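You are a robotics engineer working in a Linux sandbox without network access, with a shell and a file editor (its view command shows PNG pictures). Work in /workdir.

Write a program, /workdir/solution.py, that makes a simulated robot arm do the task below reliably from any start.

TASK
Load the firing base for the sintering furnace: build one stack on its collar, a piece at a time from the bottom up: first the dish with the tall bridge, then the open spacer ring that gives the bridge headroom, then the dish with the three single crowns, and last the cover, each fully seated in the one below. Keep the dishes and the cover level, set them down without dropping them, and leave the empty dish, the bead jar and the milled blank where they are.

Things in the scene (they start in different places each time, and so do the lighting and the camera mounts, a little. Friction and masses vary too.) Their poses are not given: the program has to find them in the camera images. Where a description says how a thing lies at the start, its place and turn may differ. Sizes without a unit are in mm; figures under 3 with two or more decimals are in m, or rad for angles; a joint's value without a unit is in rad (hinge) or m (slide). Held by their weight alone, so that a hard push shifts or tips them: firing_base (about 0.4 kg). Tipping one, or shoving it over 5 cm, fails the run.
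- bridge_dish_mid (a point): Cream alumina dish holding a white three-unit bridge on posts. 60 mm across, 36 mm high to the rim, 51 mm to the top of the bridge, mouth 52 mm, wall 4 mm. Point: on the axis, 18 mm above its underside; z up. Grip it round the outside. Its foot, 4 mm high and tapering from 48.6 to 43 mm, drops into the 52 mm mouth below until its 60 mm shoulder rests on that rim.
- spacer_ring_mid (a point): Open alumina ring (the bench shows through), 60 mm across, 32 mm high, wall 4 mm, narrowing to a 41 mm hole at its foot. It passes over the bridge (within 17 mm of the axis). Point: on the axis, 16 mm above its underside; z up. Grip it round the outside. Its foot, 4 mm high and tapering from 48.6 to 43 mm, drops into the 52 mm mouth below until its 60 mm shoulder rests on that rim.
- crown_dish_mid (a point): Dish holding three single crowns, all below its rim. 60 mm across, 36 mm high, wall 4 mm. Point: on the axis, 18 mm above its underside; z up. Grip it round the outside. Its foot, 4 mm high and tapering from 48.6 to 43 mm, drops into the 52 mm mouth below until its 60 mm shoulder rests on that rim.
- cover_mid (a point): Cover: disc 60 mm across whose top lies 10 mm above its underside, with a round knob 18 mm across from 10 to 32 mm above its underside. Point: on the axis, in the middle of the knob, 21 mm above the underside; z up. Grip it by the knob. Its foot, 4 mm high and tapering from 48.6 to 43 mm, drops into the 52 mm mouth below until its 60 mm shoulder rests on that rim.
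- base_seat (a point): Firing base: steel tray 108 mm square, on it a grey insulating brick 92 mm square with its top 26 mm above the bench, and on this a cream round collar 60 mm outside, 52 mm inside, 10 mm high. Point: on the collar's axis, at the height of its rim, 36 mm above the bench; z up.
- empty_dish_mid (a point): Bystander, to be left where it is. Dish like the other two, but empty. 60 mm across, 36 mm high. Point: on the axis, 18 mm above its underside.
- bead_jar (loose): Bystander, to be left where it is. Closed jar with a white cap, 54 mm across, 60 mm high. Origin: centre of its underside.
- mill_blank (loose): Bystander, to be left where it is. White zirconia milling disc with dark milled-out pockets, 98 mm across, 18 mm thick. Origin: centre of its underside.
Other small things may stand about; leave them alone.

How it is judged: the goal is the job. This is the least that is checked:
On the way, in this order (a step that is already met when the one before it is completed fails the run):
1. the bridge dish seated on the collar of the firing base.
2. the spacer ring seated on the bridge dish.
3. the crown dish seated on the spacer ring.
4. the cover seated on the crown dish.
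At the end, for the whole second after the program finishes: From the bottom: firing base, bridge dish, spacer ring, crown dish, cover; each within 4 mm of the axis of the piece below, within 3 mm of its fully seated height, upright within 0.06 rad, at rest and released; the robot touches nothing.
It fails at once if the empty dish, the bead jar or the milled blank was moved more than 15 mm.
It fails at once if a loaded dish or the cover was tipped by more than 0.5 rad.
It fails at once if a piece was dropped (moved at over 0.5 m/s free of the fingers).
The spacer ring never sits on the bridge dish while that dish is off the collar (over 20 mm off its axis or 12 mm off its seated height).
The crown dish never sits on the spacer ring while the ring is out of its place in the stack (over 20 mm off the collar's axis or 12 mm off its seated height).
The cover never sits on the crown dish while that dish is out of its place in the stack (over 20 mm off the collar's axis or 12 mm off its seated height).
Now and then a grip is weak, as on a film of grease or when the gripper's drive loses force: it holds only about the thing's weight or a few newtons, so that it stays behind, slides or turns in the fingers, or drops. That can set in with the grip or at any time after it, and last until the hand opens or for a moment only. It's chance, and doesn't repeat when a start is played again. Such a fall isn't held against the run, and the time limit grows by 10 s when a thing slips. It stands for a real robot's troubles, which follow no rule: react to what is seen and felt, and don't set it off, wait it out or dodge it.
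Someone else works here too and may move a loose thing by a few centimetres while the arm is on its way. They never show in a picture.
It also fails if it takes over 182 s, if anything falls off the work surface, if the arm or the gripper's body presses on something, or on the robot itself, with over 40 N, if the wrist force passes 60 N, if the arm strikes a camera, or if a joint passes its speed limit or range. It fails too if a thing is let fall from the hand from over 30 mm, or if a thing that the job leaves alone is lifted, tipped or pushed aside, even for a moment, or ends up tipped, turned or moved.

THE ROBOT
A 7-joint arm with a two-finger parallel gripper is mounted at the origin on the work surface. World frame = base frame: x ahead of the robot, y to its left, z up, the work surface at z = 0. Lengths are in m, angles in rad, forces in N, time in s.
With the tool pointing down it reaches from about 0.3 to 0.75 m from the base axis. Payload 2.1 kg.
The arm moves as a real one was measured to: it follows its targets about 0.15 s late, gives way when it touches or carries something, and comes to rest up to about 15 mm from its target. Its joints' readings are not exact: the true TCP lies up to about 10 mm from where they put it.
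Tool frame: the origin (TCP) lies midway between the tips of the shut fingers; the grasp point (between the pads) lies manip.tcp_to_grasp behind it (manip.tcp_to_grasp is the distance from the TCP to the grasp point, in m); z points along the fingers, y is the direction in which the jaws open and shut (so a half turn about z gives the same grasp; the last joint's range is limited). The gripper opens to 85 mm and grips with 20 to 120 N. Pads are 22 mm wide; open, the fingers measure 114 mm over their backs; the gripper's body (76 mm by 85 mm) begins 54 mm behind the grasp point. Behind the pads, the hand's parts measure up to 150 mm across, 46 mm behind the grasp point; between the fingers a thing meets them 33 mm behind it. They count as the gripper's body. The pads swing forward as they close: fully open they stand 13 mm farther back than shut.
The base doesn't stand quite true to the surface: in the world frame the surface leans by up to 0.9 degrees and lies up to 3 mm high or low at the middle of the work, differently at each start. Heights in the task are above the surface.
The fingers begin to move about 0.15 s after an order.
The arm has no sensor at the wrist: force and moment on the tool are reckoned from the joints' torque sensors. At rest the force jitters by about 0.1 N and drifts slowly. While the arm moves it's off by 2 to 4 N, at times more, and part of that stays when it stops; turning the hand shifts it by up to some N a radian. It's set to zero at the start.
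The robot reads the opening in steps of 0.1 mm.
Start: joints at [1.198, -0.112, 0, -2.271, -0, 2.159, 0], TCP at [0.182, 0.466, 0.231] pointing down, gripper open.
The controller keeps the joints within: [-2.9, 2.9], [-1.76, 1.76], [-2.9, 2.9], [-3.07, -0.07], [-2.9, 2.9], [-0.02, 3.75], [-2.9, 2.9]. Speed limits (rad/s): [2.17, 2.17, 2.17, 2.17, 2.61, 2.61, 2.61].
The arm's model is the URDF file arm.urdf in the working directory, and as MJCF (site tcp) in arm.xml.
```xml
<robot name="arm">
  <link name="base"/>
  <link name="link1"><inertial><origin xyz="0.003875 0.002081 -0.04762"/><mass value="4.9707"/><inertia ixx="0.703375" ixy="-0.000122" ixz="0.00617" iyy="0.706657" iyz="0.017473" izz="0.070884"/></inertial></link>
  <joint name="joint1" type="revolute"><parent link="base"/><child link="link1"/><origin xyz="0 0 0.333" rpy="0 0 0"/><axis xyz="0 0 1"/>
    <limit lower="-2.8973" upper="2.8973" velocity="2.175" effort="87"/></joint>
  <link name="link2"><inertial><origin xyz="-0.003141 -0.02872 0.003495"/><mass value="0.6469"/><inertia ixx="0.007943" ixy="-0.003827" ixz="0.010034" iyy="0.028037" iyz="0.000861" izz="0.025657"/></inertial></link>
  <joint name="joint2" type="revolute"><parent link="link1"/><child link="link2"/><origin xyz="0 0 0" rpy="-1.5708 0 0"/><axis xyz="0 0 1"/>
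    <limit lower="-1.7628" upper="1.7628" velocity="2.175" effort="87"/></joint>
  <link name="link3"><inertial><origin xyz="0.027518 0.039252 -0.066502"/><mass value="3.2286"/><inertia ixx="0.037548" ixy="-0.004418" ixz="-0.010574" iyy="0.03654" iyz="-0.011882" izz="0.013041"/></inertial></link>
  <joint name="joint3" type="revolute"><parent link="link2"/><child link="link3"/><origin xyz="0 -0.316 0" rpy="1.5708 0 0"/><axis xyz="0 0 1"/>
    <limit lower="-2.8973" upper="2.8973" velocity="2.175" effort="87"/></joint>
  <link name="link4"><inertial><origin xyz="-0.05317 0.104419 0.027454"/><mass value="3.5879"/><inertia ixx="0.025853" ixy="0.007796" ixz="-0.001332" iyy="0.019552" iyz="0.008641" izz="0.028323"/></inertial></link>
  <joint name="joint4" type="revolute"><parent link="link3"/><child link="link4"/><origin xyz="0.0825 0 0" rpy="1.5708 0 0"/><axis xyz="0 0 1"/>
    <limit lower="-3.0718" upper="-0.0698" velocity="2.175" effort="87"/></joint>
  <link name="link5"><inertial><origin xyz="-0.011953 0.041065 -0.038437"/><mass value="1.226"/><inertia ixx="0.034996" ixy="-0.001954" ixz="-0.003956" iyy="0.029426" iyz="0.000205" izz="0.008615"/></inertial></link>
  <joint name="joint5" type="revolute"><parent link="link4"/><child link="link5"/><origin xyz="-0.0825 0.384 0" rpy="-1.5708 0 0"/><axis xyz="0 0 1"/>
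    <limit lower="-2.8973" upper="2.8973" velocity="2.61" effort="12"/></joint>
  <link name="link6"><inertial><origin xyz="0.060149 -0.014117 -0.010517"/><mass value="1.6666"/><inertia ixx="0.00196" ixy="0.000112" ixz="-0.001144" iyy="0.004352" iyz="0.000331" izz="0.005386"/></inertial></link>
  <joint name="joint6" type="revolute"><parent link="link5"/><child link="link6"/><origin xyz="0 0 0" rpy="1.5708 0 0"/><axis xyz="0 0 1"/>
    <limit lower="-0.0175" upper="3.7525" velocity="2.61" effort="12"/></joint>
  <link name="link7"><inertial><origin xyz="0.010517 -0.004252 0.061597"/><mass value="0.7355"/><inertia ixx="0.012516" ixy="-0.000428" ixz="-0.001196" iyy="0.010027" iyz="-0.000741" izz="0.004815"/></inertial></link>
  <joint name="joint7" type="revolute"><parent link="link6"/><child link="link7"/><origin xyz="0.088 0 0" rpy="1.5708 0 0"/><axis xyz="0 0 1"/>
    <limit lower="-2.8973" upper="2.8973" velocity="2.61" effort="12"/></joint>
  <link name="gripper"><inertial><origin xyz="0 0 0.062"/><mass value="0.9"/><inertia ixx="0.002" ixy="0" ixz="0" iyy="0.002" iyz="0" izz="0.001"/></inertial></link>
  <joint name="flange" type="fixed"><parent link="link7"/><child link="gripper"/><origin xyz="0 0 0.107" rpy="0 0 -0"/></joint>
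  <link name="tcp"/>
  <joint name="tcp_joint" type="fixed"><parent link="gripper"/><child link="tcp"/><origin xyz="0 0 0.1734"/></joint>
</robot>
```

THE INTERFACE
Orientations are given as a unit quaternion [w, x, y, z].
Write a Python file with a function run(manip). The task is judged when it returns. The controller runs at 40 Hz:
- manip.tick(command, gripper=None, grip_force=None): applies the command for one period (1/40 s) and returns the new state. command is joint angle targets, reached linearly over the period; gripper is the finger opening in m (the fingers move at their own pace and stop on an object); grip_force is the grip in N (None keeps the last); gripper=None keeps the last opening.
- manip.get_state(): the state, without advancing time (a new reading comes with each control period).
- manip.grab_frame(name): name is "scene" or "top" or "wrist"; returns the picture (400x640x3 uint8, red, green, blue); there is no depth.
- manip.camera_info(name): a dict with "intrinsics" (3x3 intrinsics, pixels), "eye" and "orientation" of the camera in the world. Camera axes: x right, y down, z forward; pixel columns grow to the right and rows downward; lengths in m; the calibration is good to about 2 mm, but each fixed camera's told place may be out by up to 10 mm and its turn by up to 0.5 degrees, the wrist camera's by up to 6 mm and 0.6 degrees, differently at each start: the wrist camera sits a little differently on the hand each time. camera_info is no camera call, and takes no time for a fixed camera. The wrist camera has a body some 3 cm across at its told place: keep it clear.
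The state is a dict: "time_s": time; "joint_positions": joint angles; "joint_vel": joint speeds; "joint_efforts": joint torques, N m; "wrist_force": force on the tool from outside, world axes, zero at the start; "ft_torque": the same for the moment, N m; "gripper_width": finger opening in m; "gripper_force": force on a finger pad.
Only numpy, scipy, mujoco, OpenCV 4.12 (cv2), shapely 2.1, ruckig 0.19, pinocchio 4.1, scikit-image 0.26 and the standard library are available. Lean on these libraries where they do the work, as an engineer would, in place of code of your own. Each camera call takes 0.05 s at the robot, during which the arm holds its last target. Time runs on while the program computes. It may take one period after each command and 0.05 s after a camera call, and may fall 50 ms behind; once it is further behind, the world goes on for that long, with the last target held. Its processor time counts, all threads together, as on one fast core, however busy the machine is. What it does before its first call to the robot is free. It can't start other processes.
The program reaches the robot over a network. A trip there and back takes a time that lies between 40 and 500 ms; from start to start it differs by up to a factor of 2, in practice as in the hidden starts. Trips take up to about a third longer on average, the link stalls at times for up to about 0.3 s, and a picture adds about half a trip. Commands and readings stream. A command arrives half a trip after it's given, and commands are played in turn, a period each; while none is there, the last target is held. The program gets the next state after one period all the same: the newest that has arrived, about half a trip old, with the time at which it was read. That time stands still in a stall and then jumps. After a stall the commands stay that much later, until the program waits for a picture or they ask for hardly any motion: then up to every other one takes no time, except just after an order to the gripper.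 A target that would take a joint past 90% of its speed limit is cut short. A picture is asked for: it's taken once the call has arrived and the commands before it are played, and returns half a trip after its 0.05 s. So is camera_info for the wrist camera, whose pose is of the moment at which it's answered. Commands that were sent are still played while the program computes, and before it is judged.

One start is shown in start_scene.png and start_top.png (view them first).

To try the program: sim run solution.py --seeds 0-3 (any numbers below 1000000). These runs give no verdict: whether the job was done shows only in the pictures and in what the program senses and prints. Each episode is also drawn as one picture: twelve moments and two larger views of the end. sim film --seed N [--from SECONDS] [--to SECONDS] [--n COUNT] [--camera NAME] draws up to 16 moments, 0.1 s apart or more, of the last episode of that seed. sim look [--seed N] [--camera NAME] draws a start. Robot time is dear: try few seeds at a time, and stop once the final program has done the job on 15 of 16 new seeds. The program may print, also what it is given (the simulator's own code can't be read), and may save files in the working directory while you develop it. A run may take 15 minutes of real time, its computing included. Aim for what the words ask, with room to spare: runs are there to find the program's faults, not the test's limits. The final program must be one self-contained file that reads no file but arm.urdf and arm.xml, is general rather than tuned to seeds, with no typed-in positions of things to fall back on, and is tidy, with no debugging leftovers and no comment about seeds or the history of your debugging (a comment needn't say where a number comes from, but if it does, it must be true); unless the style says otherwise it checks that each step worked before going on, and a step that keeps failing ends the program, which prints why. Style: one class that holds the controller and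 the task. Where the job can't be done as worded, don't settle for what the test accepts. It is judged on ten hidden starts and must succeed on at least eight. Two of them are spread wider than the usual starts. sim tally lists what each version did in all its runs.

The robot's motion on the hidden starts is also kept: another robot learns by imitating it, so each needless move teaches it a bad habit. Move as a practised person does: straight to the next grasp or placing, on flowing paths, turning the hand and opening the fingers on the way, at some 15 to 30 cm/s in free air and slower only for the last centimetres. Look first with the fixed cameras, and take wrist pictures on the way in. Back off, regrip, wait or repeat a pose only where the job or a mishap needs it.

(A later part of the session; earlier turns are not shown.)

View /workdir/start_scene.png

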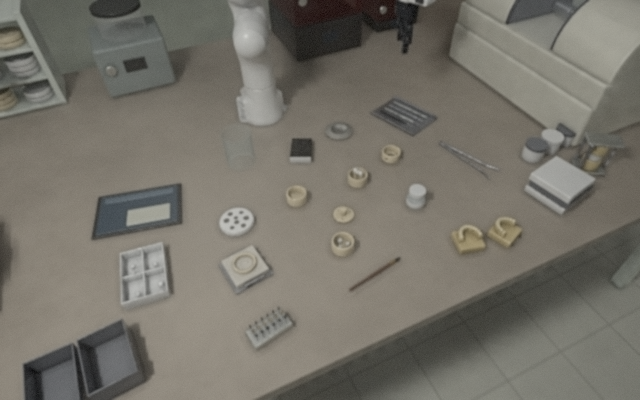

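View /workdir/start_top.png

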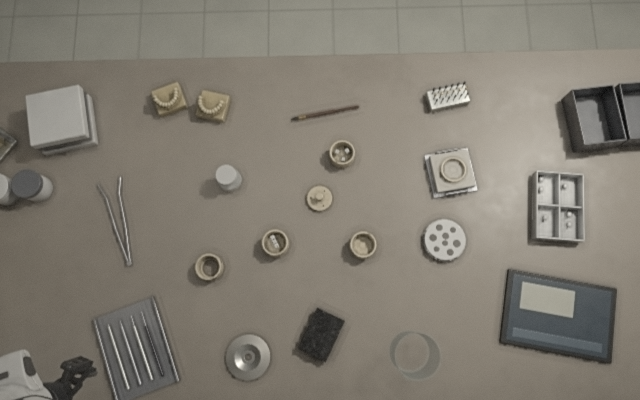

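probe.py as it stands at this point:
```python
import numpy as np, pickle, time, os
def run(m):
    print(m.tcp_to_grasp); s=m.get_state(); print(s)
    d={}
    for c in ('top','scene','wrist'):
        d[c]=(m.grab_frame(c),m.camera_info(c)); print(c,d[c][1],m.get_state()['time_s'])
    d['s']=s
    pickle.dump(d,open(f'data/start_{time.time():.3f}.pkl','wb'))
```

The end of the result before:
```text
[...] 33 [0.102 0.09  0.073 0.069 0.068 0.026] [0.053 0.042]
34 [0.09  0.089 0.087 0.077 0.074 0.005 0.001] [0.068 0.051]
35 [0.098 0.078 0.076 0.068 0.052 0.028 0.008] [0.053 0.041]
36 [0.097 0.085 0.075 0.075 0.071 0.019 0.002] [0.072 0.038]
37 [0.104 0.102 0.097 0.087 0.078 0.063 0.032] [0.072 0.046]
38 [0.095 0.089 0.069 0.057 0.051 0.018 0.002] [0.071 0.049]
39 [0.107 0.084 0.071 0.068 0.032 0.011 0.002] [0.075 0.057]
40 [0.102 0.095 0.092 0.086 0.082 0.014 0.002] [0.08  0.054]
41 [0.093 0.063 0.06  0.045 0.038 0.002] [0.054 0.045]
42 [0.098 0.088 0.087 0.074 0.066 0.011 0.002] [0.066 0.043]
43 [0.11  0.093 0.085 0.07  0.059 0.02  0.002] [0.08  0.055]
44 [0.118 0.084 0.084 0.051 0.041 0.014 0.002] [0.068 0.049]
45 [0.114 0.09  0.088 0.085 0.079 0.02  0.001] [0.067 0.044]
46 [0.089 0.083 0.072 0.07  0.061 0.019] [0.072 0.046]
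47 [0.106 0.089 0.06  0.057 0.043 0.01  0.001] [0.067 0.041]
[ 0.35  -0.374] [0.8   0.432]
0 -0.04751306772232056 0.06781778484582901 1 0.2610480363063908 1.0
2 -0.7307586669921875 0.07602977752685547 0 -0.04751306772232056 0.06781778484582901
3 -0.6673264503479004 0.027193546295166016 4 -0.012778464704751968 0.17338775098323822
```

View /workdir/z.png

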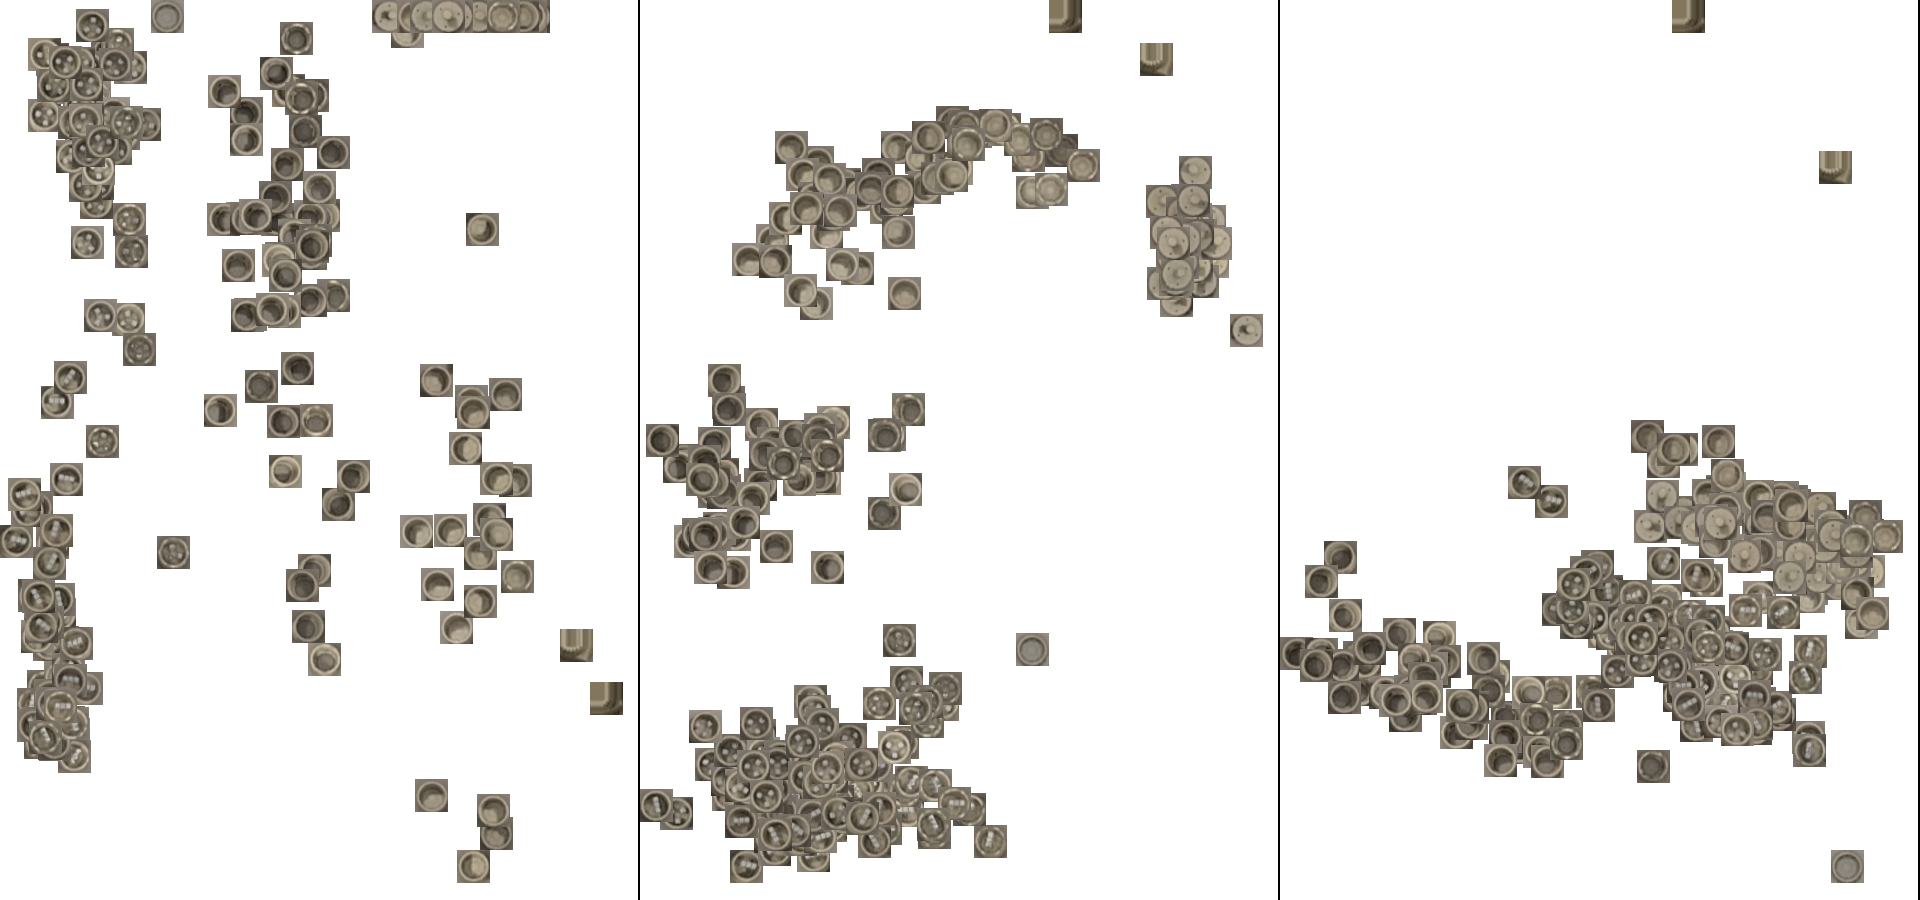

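```bash
cd /workdir; cat > probe.py <<'E'
import numpy as np, pickle, time, cv2, mujoco
from scipy import ndimage as ni
from scipy.spatial.transform import Rotation as R
S=.002
def ring(a,b,sec=None):
    n=int(b/S)+2;y,x=np.mgrid[-n:n+1,-n:n+1];r=np.hypot(x,y)*S
    k=np.clip((r-a)/S+.5,0,1)*np.clip((b-r)/S+.5,0,1)
    if sec is not None: k=k*(np.cos(np.arctan2(y,x)-sec)>np.cos(np.pi/8))
    return (k/k.sum()).astype('f')
F=lambda a,k:cv2.filter2D(a,-1,k)
def peaks(sc,n):
    sc[:15]=0
    pk=np.argwhere((sc==ni.maximum_filter(sc,29))&(sc>.001));return np.array([.8,.44])-S*pk[np.argsort(-sc[tuple(pk.T)])][:n]
def detect(im,ci):
    K=ci['intrinsics'];Rc=R.from_quat(np.roll(ci['orientation'],-1)).as_matrix();eye=ci['eye']
    X,Y=np.meshgrid(np.arange(.8,.25,-S),np.arange(.44,-.44,-S),indexing='ij')
    P=(np.stack([X,Y,0*X+.034],-1)-eye)@Rc@K.T
    im=cv2.remap(im.astype('f'),(P[...,0]/P[...,2]).astype('f'),(P[...,1]/P[...,2]).astype('f'),cv2.INTER_CUBIC)
    L=np.log(im.clip(0)+5);y=L[...,1]-L[...,2];y-=np.median(y);l=L[...,1]
    secs=np.arange(8)*np.pi/4
    edge=np.sort([F(l,ring(.025,.029,s))-F(l,ring(.031,.035,s)) for s in secs],0)[:3].mean(0)
    ys=np.sort([F(y,ring(.020,.030,s))-F(y,ring(.040,.046,s)).clip(0) for s in secs],0)[:4].mean(0)
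    ridge=np.sort([F(y,ring(.022,.032,s))-F(y,ring(.036,.044,s)) for s in secs],0)[:4].mean(0)
    brick=np.sort([F(l,ring(.036,.043,s)) for s in secs],0)[0]-ni.median_filter(l[::8,::8],15).repeat(8,0).repeat(8,1)[:275,:440]
    return peaks(np.sqrt(edge.clip(0)*ys.clip(0)),5),peaks(np.sqrt(ridge.clip(0)*brick.clip(0)),1)[0]
M=mujoco.MjModel.from_xml_path('arm.xml');Dd=mujoco.MjData(M)
def fk(q):
    Dd.qpos[:]=q;mujoco.mj_kinematics(M,Dd);mujoco.mj_comPos(M,Dd);J=np.zeros((6,7));mujoco.mj_jacSite(M,Dd,J[:3],J[3:],0)
    return Dd.site_xpos[0].copy(),Dd.site_xmat[0].reshape(3,3).copy(),J
def ik(p,yaw,q):
    c,s=np.cos(yaw),np.sin(yaw);Rt=np.array([[c,s,0],[s,-c,0],[0,0,-1]]);q=q.copy()
    for _ in range(4):
        x,Rr,J=fk(q);e=np.r_[p-x,R.from_matrix(Rt@Rr.T).as_rotvec()]
        q+=np.linalg.solve(np.vstack([J,np.eye(7)[2]]),np.r_[e,-q[2]])
    return q
def run(m):
    log=[];pics=[];s=m.get_state();q=s['joint_positions'].copy();cur=np.r_[fk(q)[0],1.198]
    top=(m.grab_frame('top'),m.camera_info('top'));P,C=detect(*top)
    def tick():
        log.append((q.copy(),m.tick(q)))
    def go(g,T,hold):
        nonlocal q,cur
        g=np.array(g);n=int(T*40)
        for i in range(1,n+1):
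            u=i/n;x=cur+(g-cur)*(10*u**3-15*u**4+6*u**5);q=ik(x[:3],x[3],q);tick()
        cur=g
        for i in range(hold):tick()
    def pic(p):
        a=m.get_state();im=m.grab_frame('wrist');b=m.get_state();pics.append((im,a,b,p,len(log)))
    pic(None);wi=m.camera_info('wrist')
    for k,p in enumerate(list(P)+[C]):
        go([*p,.13,0],max(1,np.linalg.norm(cur[:2]-p)/.2),20);pic(p)
        go([*p,.085,0],.7,20);pic(p)
        if k==1:
            for ax in range(3):
                for d in (.002,.002,.002,.002,-.002,-.002,-.002,-.002):
                    g=cur.copy();g[ax]+=d;go(g,.1,12)
        if k==5:
            for o in ((.06,0),(-.06,0),(0,.1),(0,-.1)):
                go([*(p+o),.13,0],.9,20);pic(p)
            go([*p,.13,1.5],1.3,20);pic(p)
    pickle.dump(dict(log=log,pics=pics,top=top,wi=wi),open(f'data/arm_{time.time():.3f}.pkl','wb'))
E
sim run probe.py --seeds 4-5; ls pics data
```

```text
seed 4: ran (41.47 s, 0.32 s of it while the program computed)
  peaks (forces smoothed over 0.04 s; joint_speed as a share of its limit): {'wrist_N': 3.68, 'joint_speed': 0.68}
seed 5: ran (44.73 s, 0.3 s of it while the program computed)
  peaks (forces smoothed over 0.04 s; joint_speed as a share of its limit): {'wrist_N': 2.79, 'joint_speed': 0.7}
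seed 4 drawn, picture: /workdir/pics/film_4_4.png
seed 5 drawn, picture: /workdir/pics/film_4_5.png
2 run
data:
arm_1799222652.975.pkl
arm_1799222656.024.pkl
start_1799222268.076.pkl
start_1799222268.791.pkl

pics:
film_4_4.png
film_4_5.png
look_1.png
look_2.png
look_3.png
look_4.png
look_5.png
look_6.png
look_7.png
```

```bash
cd /workdir; cat > plot.py <<'E'
import numpy as np,cv2
def plot(panels,fn='z.png',W=1700,H=200):
    out=[]
    for name,t,Y in panels:
        im=np.full((H,W,3),255,'uint8');Y=np.asarray(Y).reshape(len(t),-1);lo,hi=np.nanmin(Y),np.nanmax(Y)+1e-9
        fx=lambda t_:(t_-t[0])/(t[-1]-t[0])*(W-1);fy=lambda y:(H-10)-(y-lo)/(hi-lo)*(H-20)
        for s in range(int(np.ceil(t[0])),int(t[-1])+1):
            cv2.line(im,(int(fx(s)),0),(int(fx(s)),H),(225,225,225));cv2.putText(im,str(s),(int(fx(s)),H-2),0,.35,(0,0,0))
        cv2.line(im,(0,int(fy(0))),(W,int(fy(0))),(150,150,150))
        for k,y in enumerate(Y.T):
            cv2.polylines(im,[np.c_[fx(np.asarray(t)),fy(y)].astype('i')],0,[(0,0,255),(0,160,0),(255,0,0),(0,0,0),(200,0,200),(0,170,220),(200,200,0)][k%7],1,16)
        cv2.putText(im,f'{name} [{lo:.3f},{hi:.3f}]',(5,14),0,.5,(0,0,0));im[-1]=0;out.append(im)
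    cv2.imwrite(fn,np.vstack(out))
E
cat > t2.py <<'E'
from probe import *;from plot import plot;import glob
pan=[];ims=[]
for f in sorted(glob.glob('data/arm*')):
    D=pickle.load(open(f,'rb'));L=D['log'];t=np.array([s['time_s'] for _,s in L])
    qc=np.array([q for q,_ in L]);qm=np.array([s['joint_positions'] for _,s in L])
    xc=np.array([fk(q)[0] for q in qc]);xm=np.array([fk(q)[0] for q in qm])
    pan+=[('dx mm',t,(1e3*(xm-xc)).clip(-15,15)),('dq',t,(qm-qc).clip(-.03,.03)),('F',t,[s['wrist_force'] for _,s in L])]
    print([round(b['time_s']-a['time_s'],3) for _,a,b,_,_ in D['pics']])
    ims.append([p[0][...,::-1] for p in D['pics']])
plot(pan)
a=ims[0][1:13];cv2.imwrite('z2.png',np.vstack([np.hstack(a[i:i+3]) for i in range(0,12,3)]))
E
python t2.py
```

View /workdir/z.png

View /workdir/z2.png

```text
[0.192, 0.217, 0.2, 0.2, 0.2, 0.192, 0.2, 0.192, 0.2, 0.2, 0.192, 0.2, 0.2, 0.208, 0.217, 0.208, 0.208, 0.2]
[0.3, 0.308, 0.308, 0.317, 0.317, 0.325, 0.317, 0.308, 0.292, 0.3, 0.308, 0.3, 0.383, 0.317, 0.358, 0.292, 0.325, 0.308]
```

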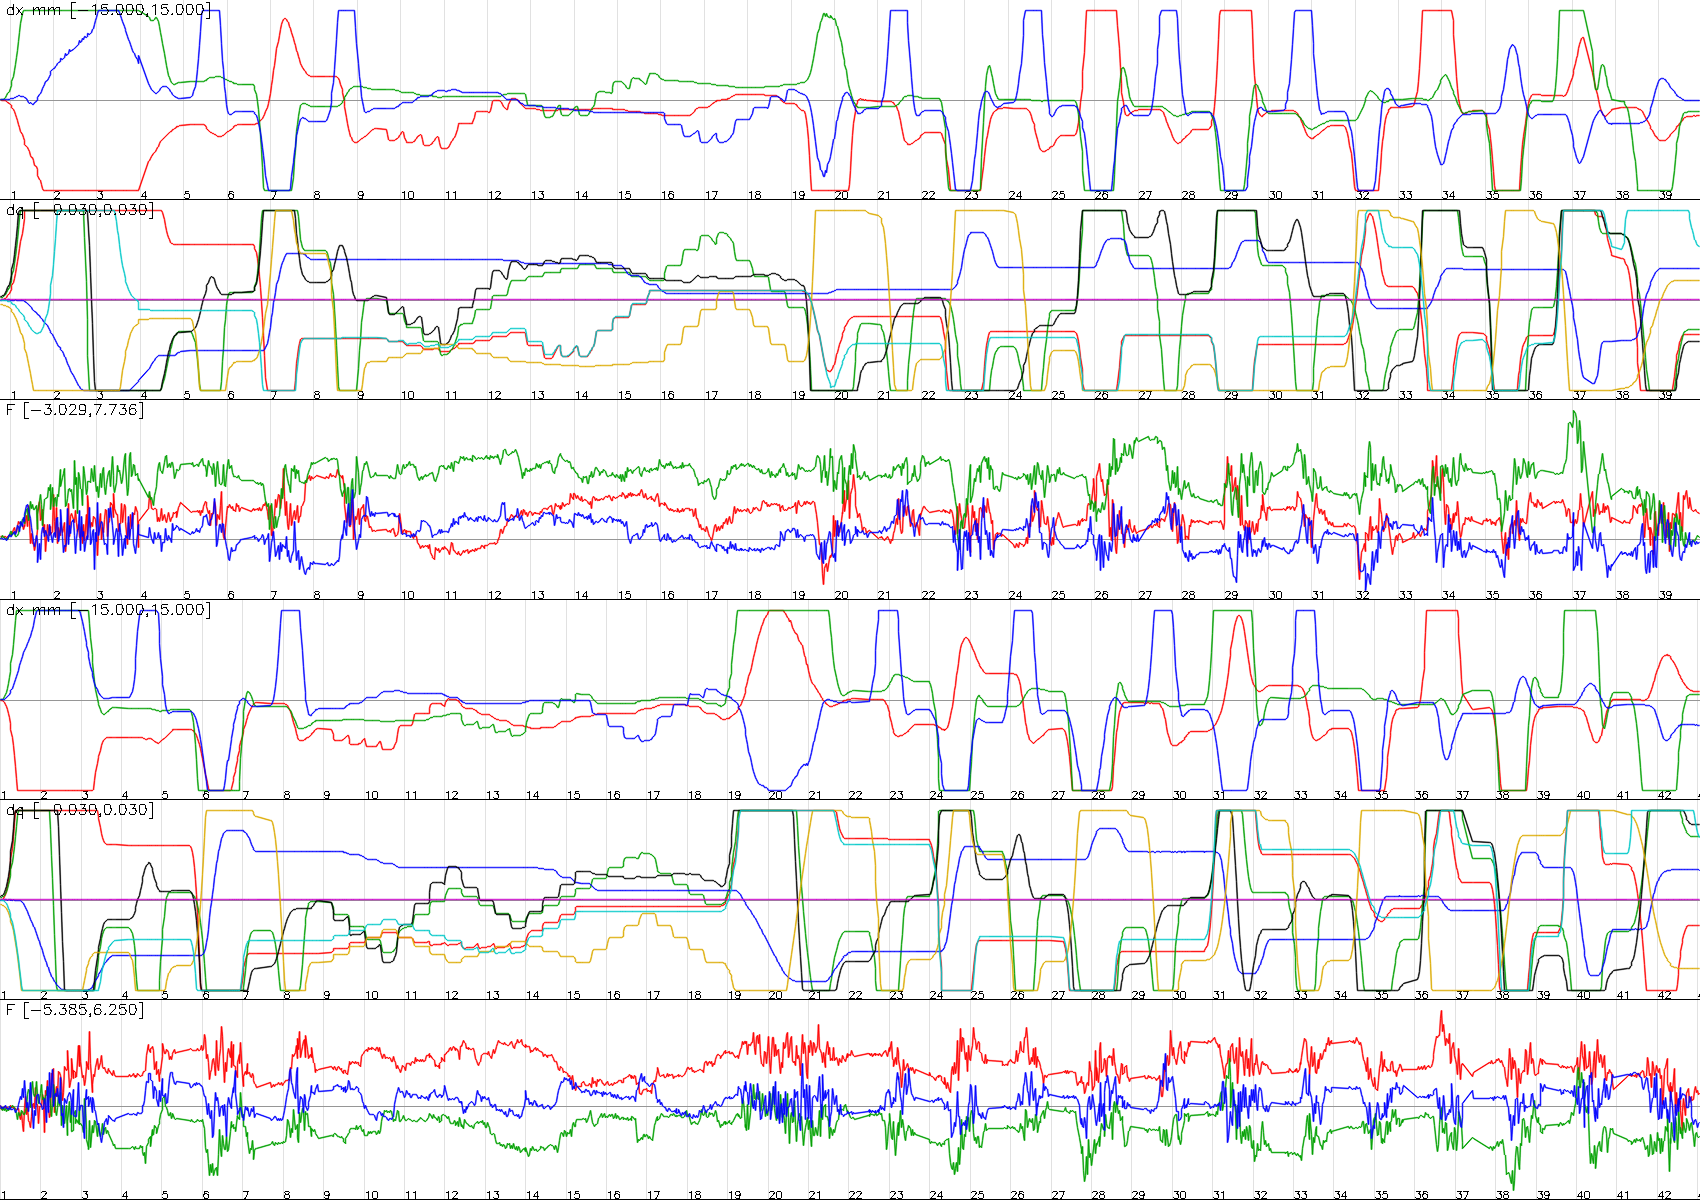

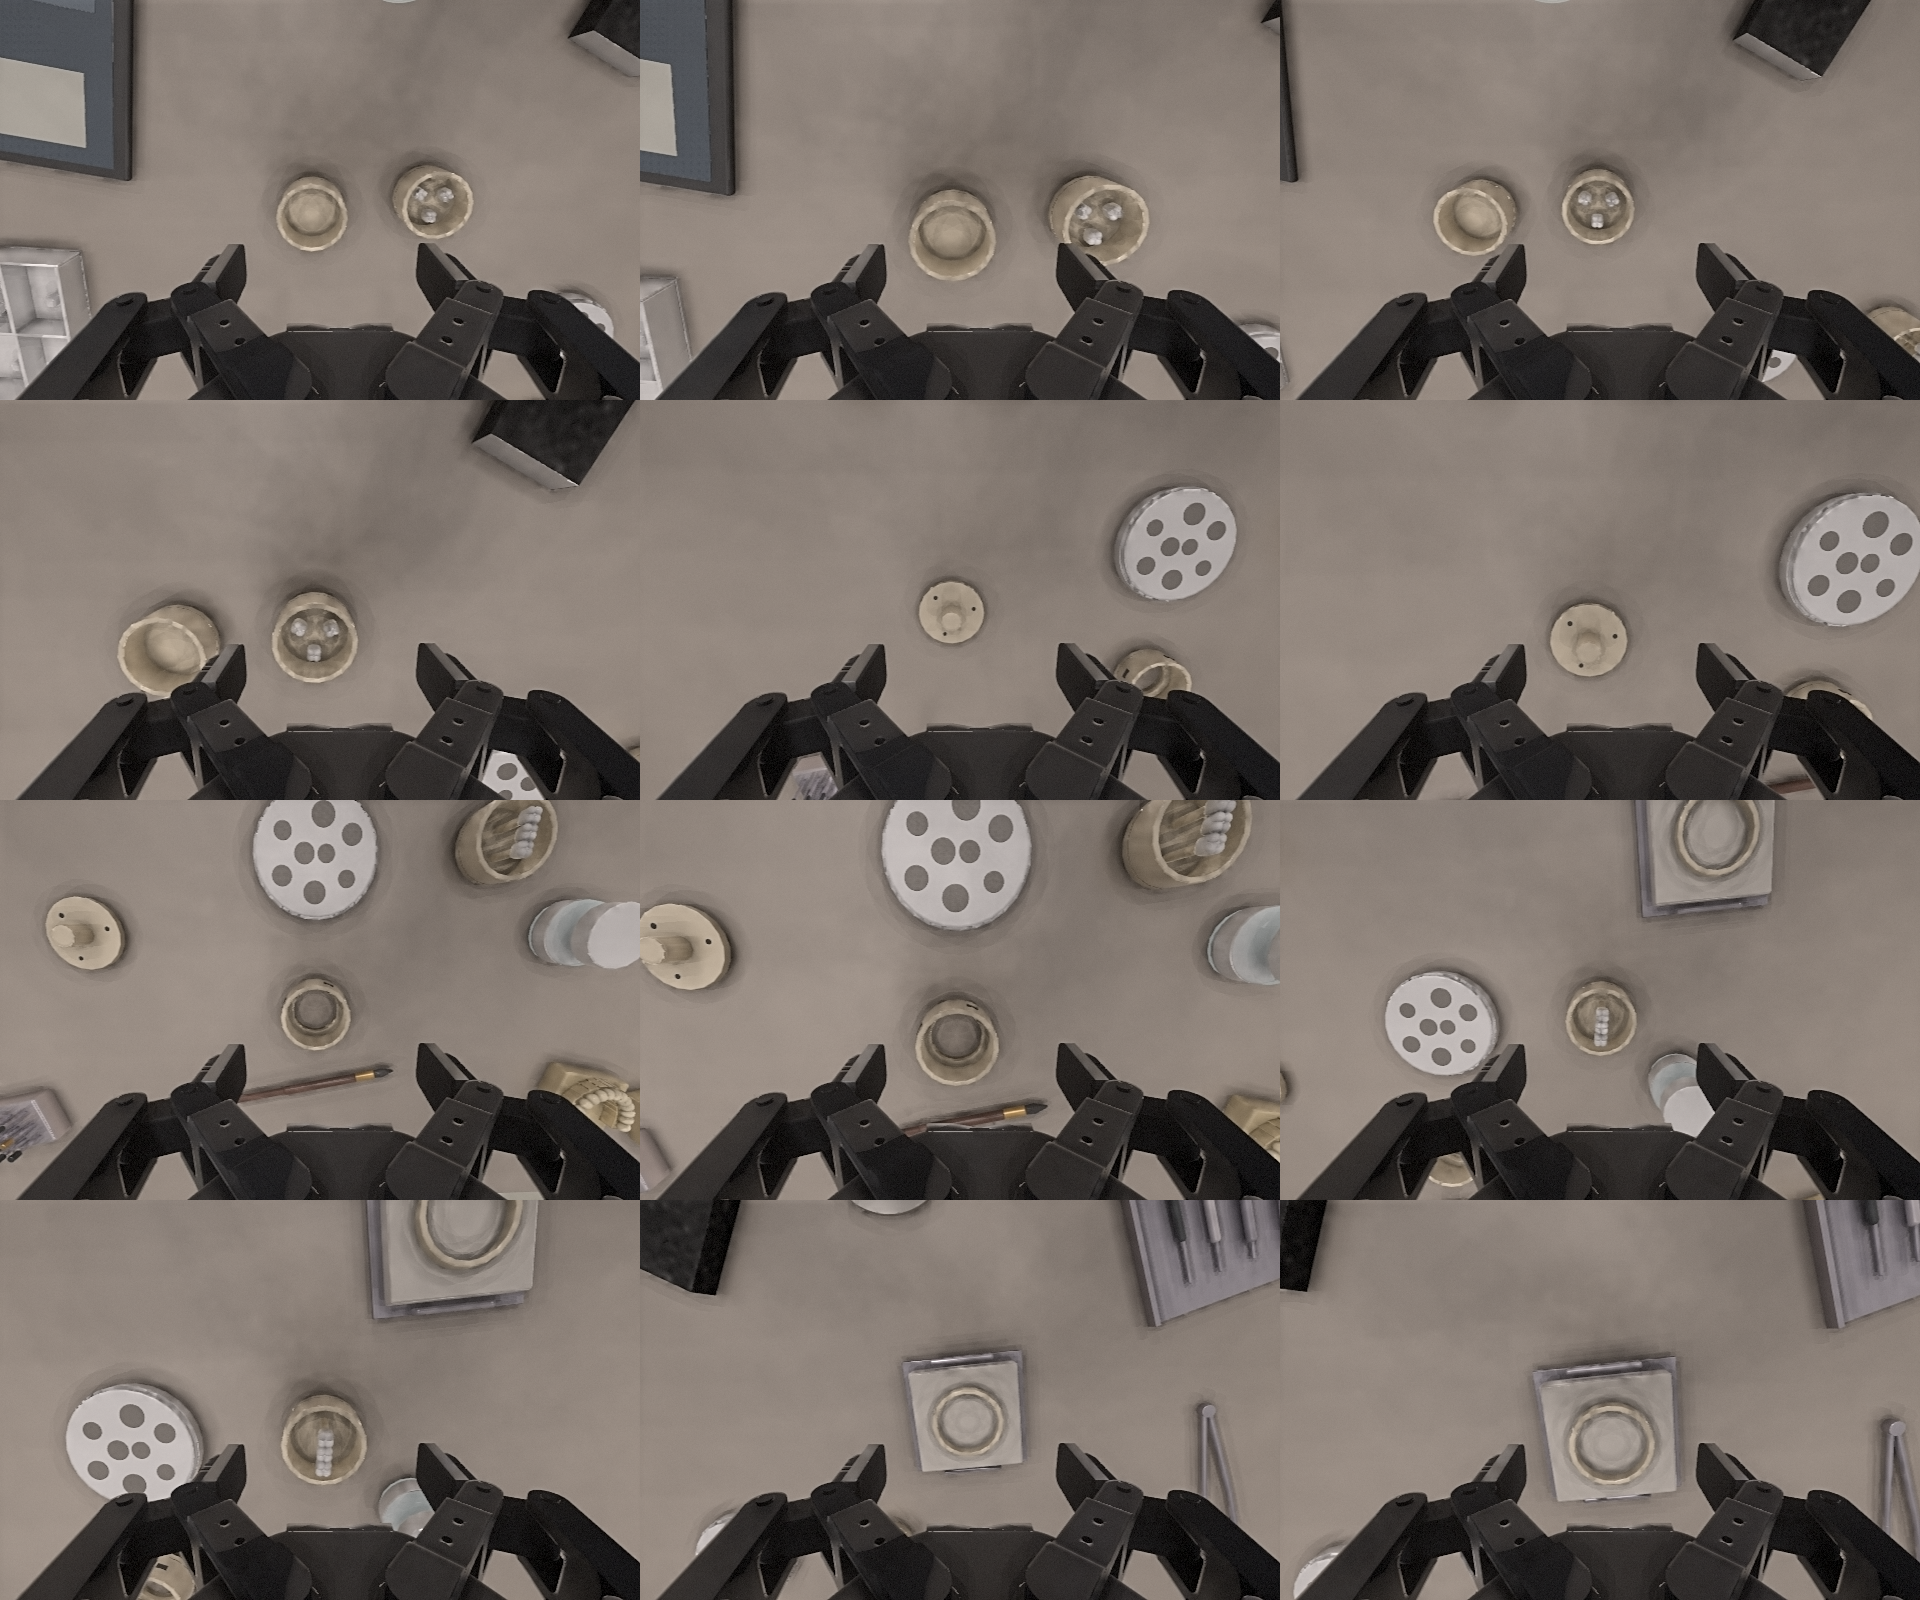

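```bash
cd /workdir; cat > t3.py <<'E'
from probe import *;from plot import plot;import glob
from scipy.signal import savgol_filter as sg
np.set_printoptions(precision=3,suppress=True,linewidth=160)
for f in sorted(glob.glob('data/arm*')):
    D=pickle.load(open(f,'rb'));L=D['log'];t=np.array([s['time_s'] for _,s in L])
    print(np.round(np.diff(t)[:60],3)); print(np.unique(np.round(np.diff(t),3),return_counts=True))
    qc=np.array([q for q,_ in L]);qm=np.array([s['joint_positions'] for _,s in L]);v=np.array([s['joint_vel'] for _,s in L])
    a=sg(v,7,2,deriv=1,delta=.025,axis=0)
    Js=[];Ma=[]
    for q,vv,aa in zip(qm,v,a):
        Js.append(fk(q)[2]);Dd.qvel[:]=vv;Dd.qacc[:]=aa;M.opt.gravity[:]=0;M.opt.disableflags|=int(mujoco.mjtDisableBit.mjDSBL_CONSTRAINT);mujoco.mj_inverse(M,Dd);Ma.append(Dd.qfrc_inverse.copy())
    Js=np.array(Js);Ma=np.array(Ma)
    Kq=np.array([40,30,50,25,35,25,10.])
    for dl in np.arange(3,14):
        i=np.arange(len(t));e=np.array([np.interp(i-dl,i,qc[:,j]) for j in range(7)]).T-qm
        A=[];b=[]
        for k in range(len(t)):
            J=Js[k];JT=J[:3].T@J[:3];JR=J[3:].T@J[3:]
            row=np.c_[-JT@e[k],-JR@e[k],JT@v[k],JR@v[k],np.diag(v[k]),np.diag(np.sign(v[k])),Ma[k]]
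            ok=abs(v[k])>.03;A.append(row[ok]);b.append((Kq*e[k])[ok])
        A=np.vstack(A);b=np.concatenate(b);x=np.linalg.lstsq(A,b,rcond=None)[0]
        print(dl,np.std(A@x-b).round(3),x)
E
python t3.py
```

```text
[0.025 0.025 0.033 0.025 0.025 0.025 0.025 0.025 0.025 0.025 0.017 0.033 0.017 0.033 0.025 0.025 0.017 0.025 0.033 0.025 0.025 0.025 0.017 0.025 0.033 0.025
 0.025 0.017 0.025 0.033 0.025 0.017 0.033 0.025 0.017 0.025 0.033 0.025 0.025 0.025 0.025 0.017 0.033 0.025 0.025 0.025 0.017 0.025 0.025 0.033 0.025 0.025
 0.025 0.025 0.025 0.017 0.033 0.025 0.025 0.017]
(array([0.   , 0.017, 0.025, 0.033, 0.067, 0.208, 0.217, 0.225, 0.233, 0.242, 0.25 ]), array([ 16, 315, 772, 314,   1,   1,   4,   7,   4,   1,   1]))
3 0.547 [-25.384  -3.932  -8.464  -0.912   8.272   5.355   1.046   6.365  -0.      4.223   2.203   0.561   0.653  -0.093   0.43    0.      0.569  -0.056   0.277]
4 0.472 [-22.971  -3.78   -7.611  -0.8     7.361   5.023   2.116   5.927  -0.      3.821   1.995   0.551   0.586  -0.082   0.394   0.      0.579  -0.059   0.226]
5 0.41 [-22.265  -3.626  -7.039  -0.692   6.428   4.637   3.104   5.448   0.      3.364   1.778   0.541   0.525  -0.075   0.363  -0.      0.59   -0.061   0.175]
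6 0.363 [-23.588  -3.461  -6.665  -0.588   5.474   4.196   4.006   4.928   0.      2.856   1.551   0.532   0.471  -0.072   0.338  -0.      0.602  -0.06    0.125]
7 0.333 [-26.444  -3.316  -6.315  -0.49    4.502   3.7     4.813   4.369   0.      2.301   1.315   0.523   0.423  -0.074   0.318   0.      0.614  -0.059   0.081]
8 0.32 [-30.003  -3.229  -5.837  -0.402   3.517   3.148   5.498   3.779   0.      1.701   1.071   0.514   0.383  -0.081   0.303  -0.      0.627  -0.057   0.043]
9 0.32 [-33.811  -3.193  -5.176  -0.32    2.523   2.546   6.03    3.163  -0.      1.064   0.82    0.505   0.35   -0.091   0.292  -0.      0.639  -0.054   0.012]
10 0.329 [-37.836  -3.159  -4.325  -0.238   1.526   1.902   6.378   2.528   0.      0.397   0.567   0.495   0.323  -0.105   0.284   0.      0.65   -0.052  -0.011]
11 0.341 [-42.152  -3.071  -3.279  -0.157   0.529   1.223   6.518   1.88    0.     -0.29    0.312   0.486   0.3    -0.122   0.277   0.      0.661  -0.048  -0.027]
12 0.354 [-46.713  -2.875  -2.032  -0.084  -0.466   0.52    6.428   1.226   0.     -0.987   0.059   0.476   0.282  -0.141   0.268   0.      0.671  -0.043  -0.037]
13 0.365 [-51.275  -2.525  -0.6    -0.028  -1.454  -0.197   6.093   0.571  -0.     -1.682  -0.192   0.465   0.267  -0.164   0.258  -0.      0.68   -0.036  -0.04 ]
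[0.025 0.033 0.017 0.033 0.025 0.025 0.025 0.025 0.017 0.025 0.017 0.042 0.017 0.025 0.025 0.033 0.017 0.033 0.017 0.025 0.033 0.025 0.017 0.033 0.025 0.025
 0.025 0.025 0.025 0.025 0.025 0.025 0.025 0.017 0.025 0.025 0.033 0.025 0.017 0.033 0.017 0.025 0.033 0.025 0.025 0.017 0.033 0.017 0.033 0.025 0.025 0.017
 0.025 0.033 0.017 0.033 0.017 0.033 0.025 0.025]
(array([0.   , 0.008, 0.017, 0.025, 0.033, 0.042, 0.083, 0.125, 0.242, 0.317, 0.325, 0.333, 0.342, 0.35 , 0.383, 0.425]), array([ 13,  43, 345, 682, 334,  44,   1,   1,   1,   2,   3,   4,   4,   1,   1,   1]))
3 0.614 [-33.951  -2.598 -12.415  -0.736  10.518   5.81  -14.514   7.674  -0.      4.663   2.622   0.832   0.657   0.408   0.494   0.      0.655   0.11    0.435]
4 0.54 [-25.991  -2.046 -10.674  -0.524   9.834   5.659 -11.652   7.338  -0.      4.473   2.427   0.79    0.61    0.414   0.462   0.      0.655   0.112   0.402]
5 0.469 [-16.65   -1.352  -8.997  -0.301   9.115   5.469  -8.932   6.966  -0.      4.227   2.224   0.749   0.566   0.417   0.433  -0.      0.662   0.116   0.365]
6 0.404 [-6.294 -0.524 -7.533 -0.08   8.36   5.237 -6.421  6.555  0.     3.922  2.015  0.707  0.526  0.417  0.406  0.     0.674  0.123  0.326]
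7 0.344 [ 3.917  0.373 -6.475  0.114  7.564  4.959 -4.182  6.104 -0.     3.559  1.801  0.666  0.489  0.414  0.383 -0.     0.689  0.131  0.28 ]
8 0.294 [12.041  1.186 -5.977  0.249  6.718  4.624 -2.243  5.609 -0.     3.146  1.58   0.626  0.457  0.405  0.362 -0.     0.704  0.138  0.229]
9 0.256 [16.466  1.7   -5.983  0.298  5.818  4.219 -0.579  5.072  0.     2.691  1.35   0.588  0.428  0.387  0.345  0.     0.71   0.142  0.174]
10 0.231 [17.374  1.755 -6.22   0.263  4.867  3.735  0.856  4.498 -0.     2.201  1.109  0.551  0.401  0.359  0.332 -0.     0.705  0.14   0.121]
11 0.22 [16.162  1.393 -6.45   0.185  3.88   3.178  2.06   3.898  0.     1.675  0.858  0.518  0.378  0.326  0.322  0.     0.69   0.134  0.075]
12 0.219 [13.609  0.838 -6.595  0.111  2.878  2.56   2.986  3.276 -0.     1.117  0.599  0.485  0.358  0.295  0.314 -0.     0.67   0.127  0.039]
13 0.225 [ 9.468  0.308 -6.613  0.067  1.875  1.894  3.597  2.639  0.     0.537  0.338  0.452  0.341  0.269  0.305 -0.     0.649  0.12   0.013]
```

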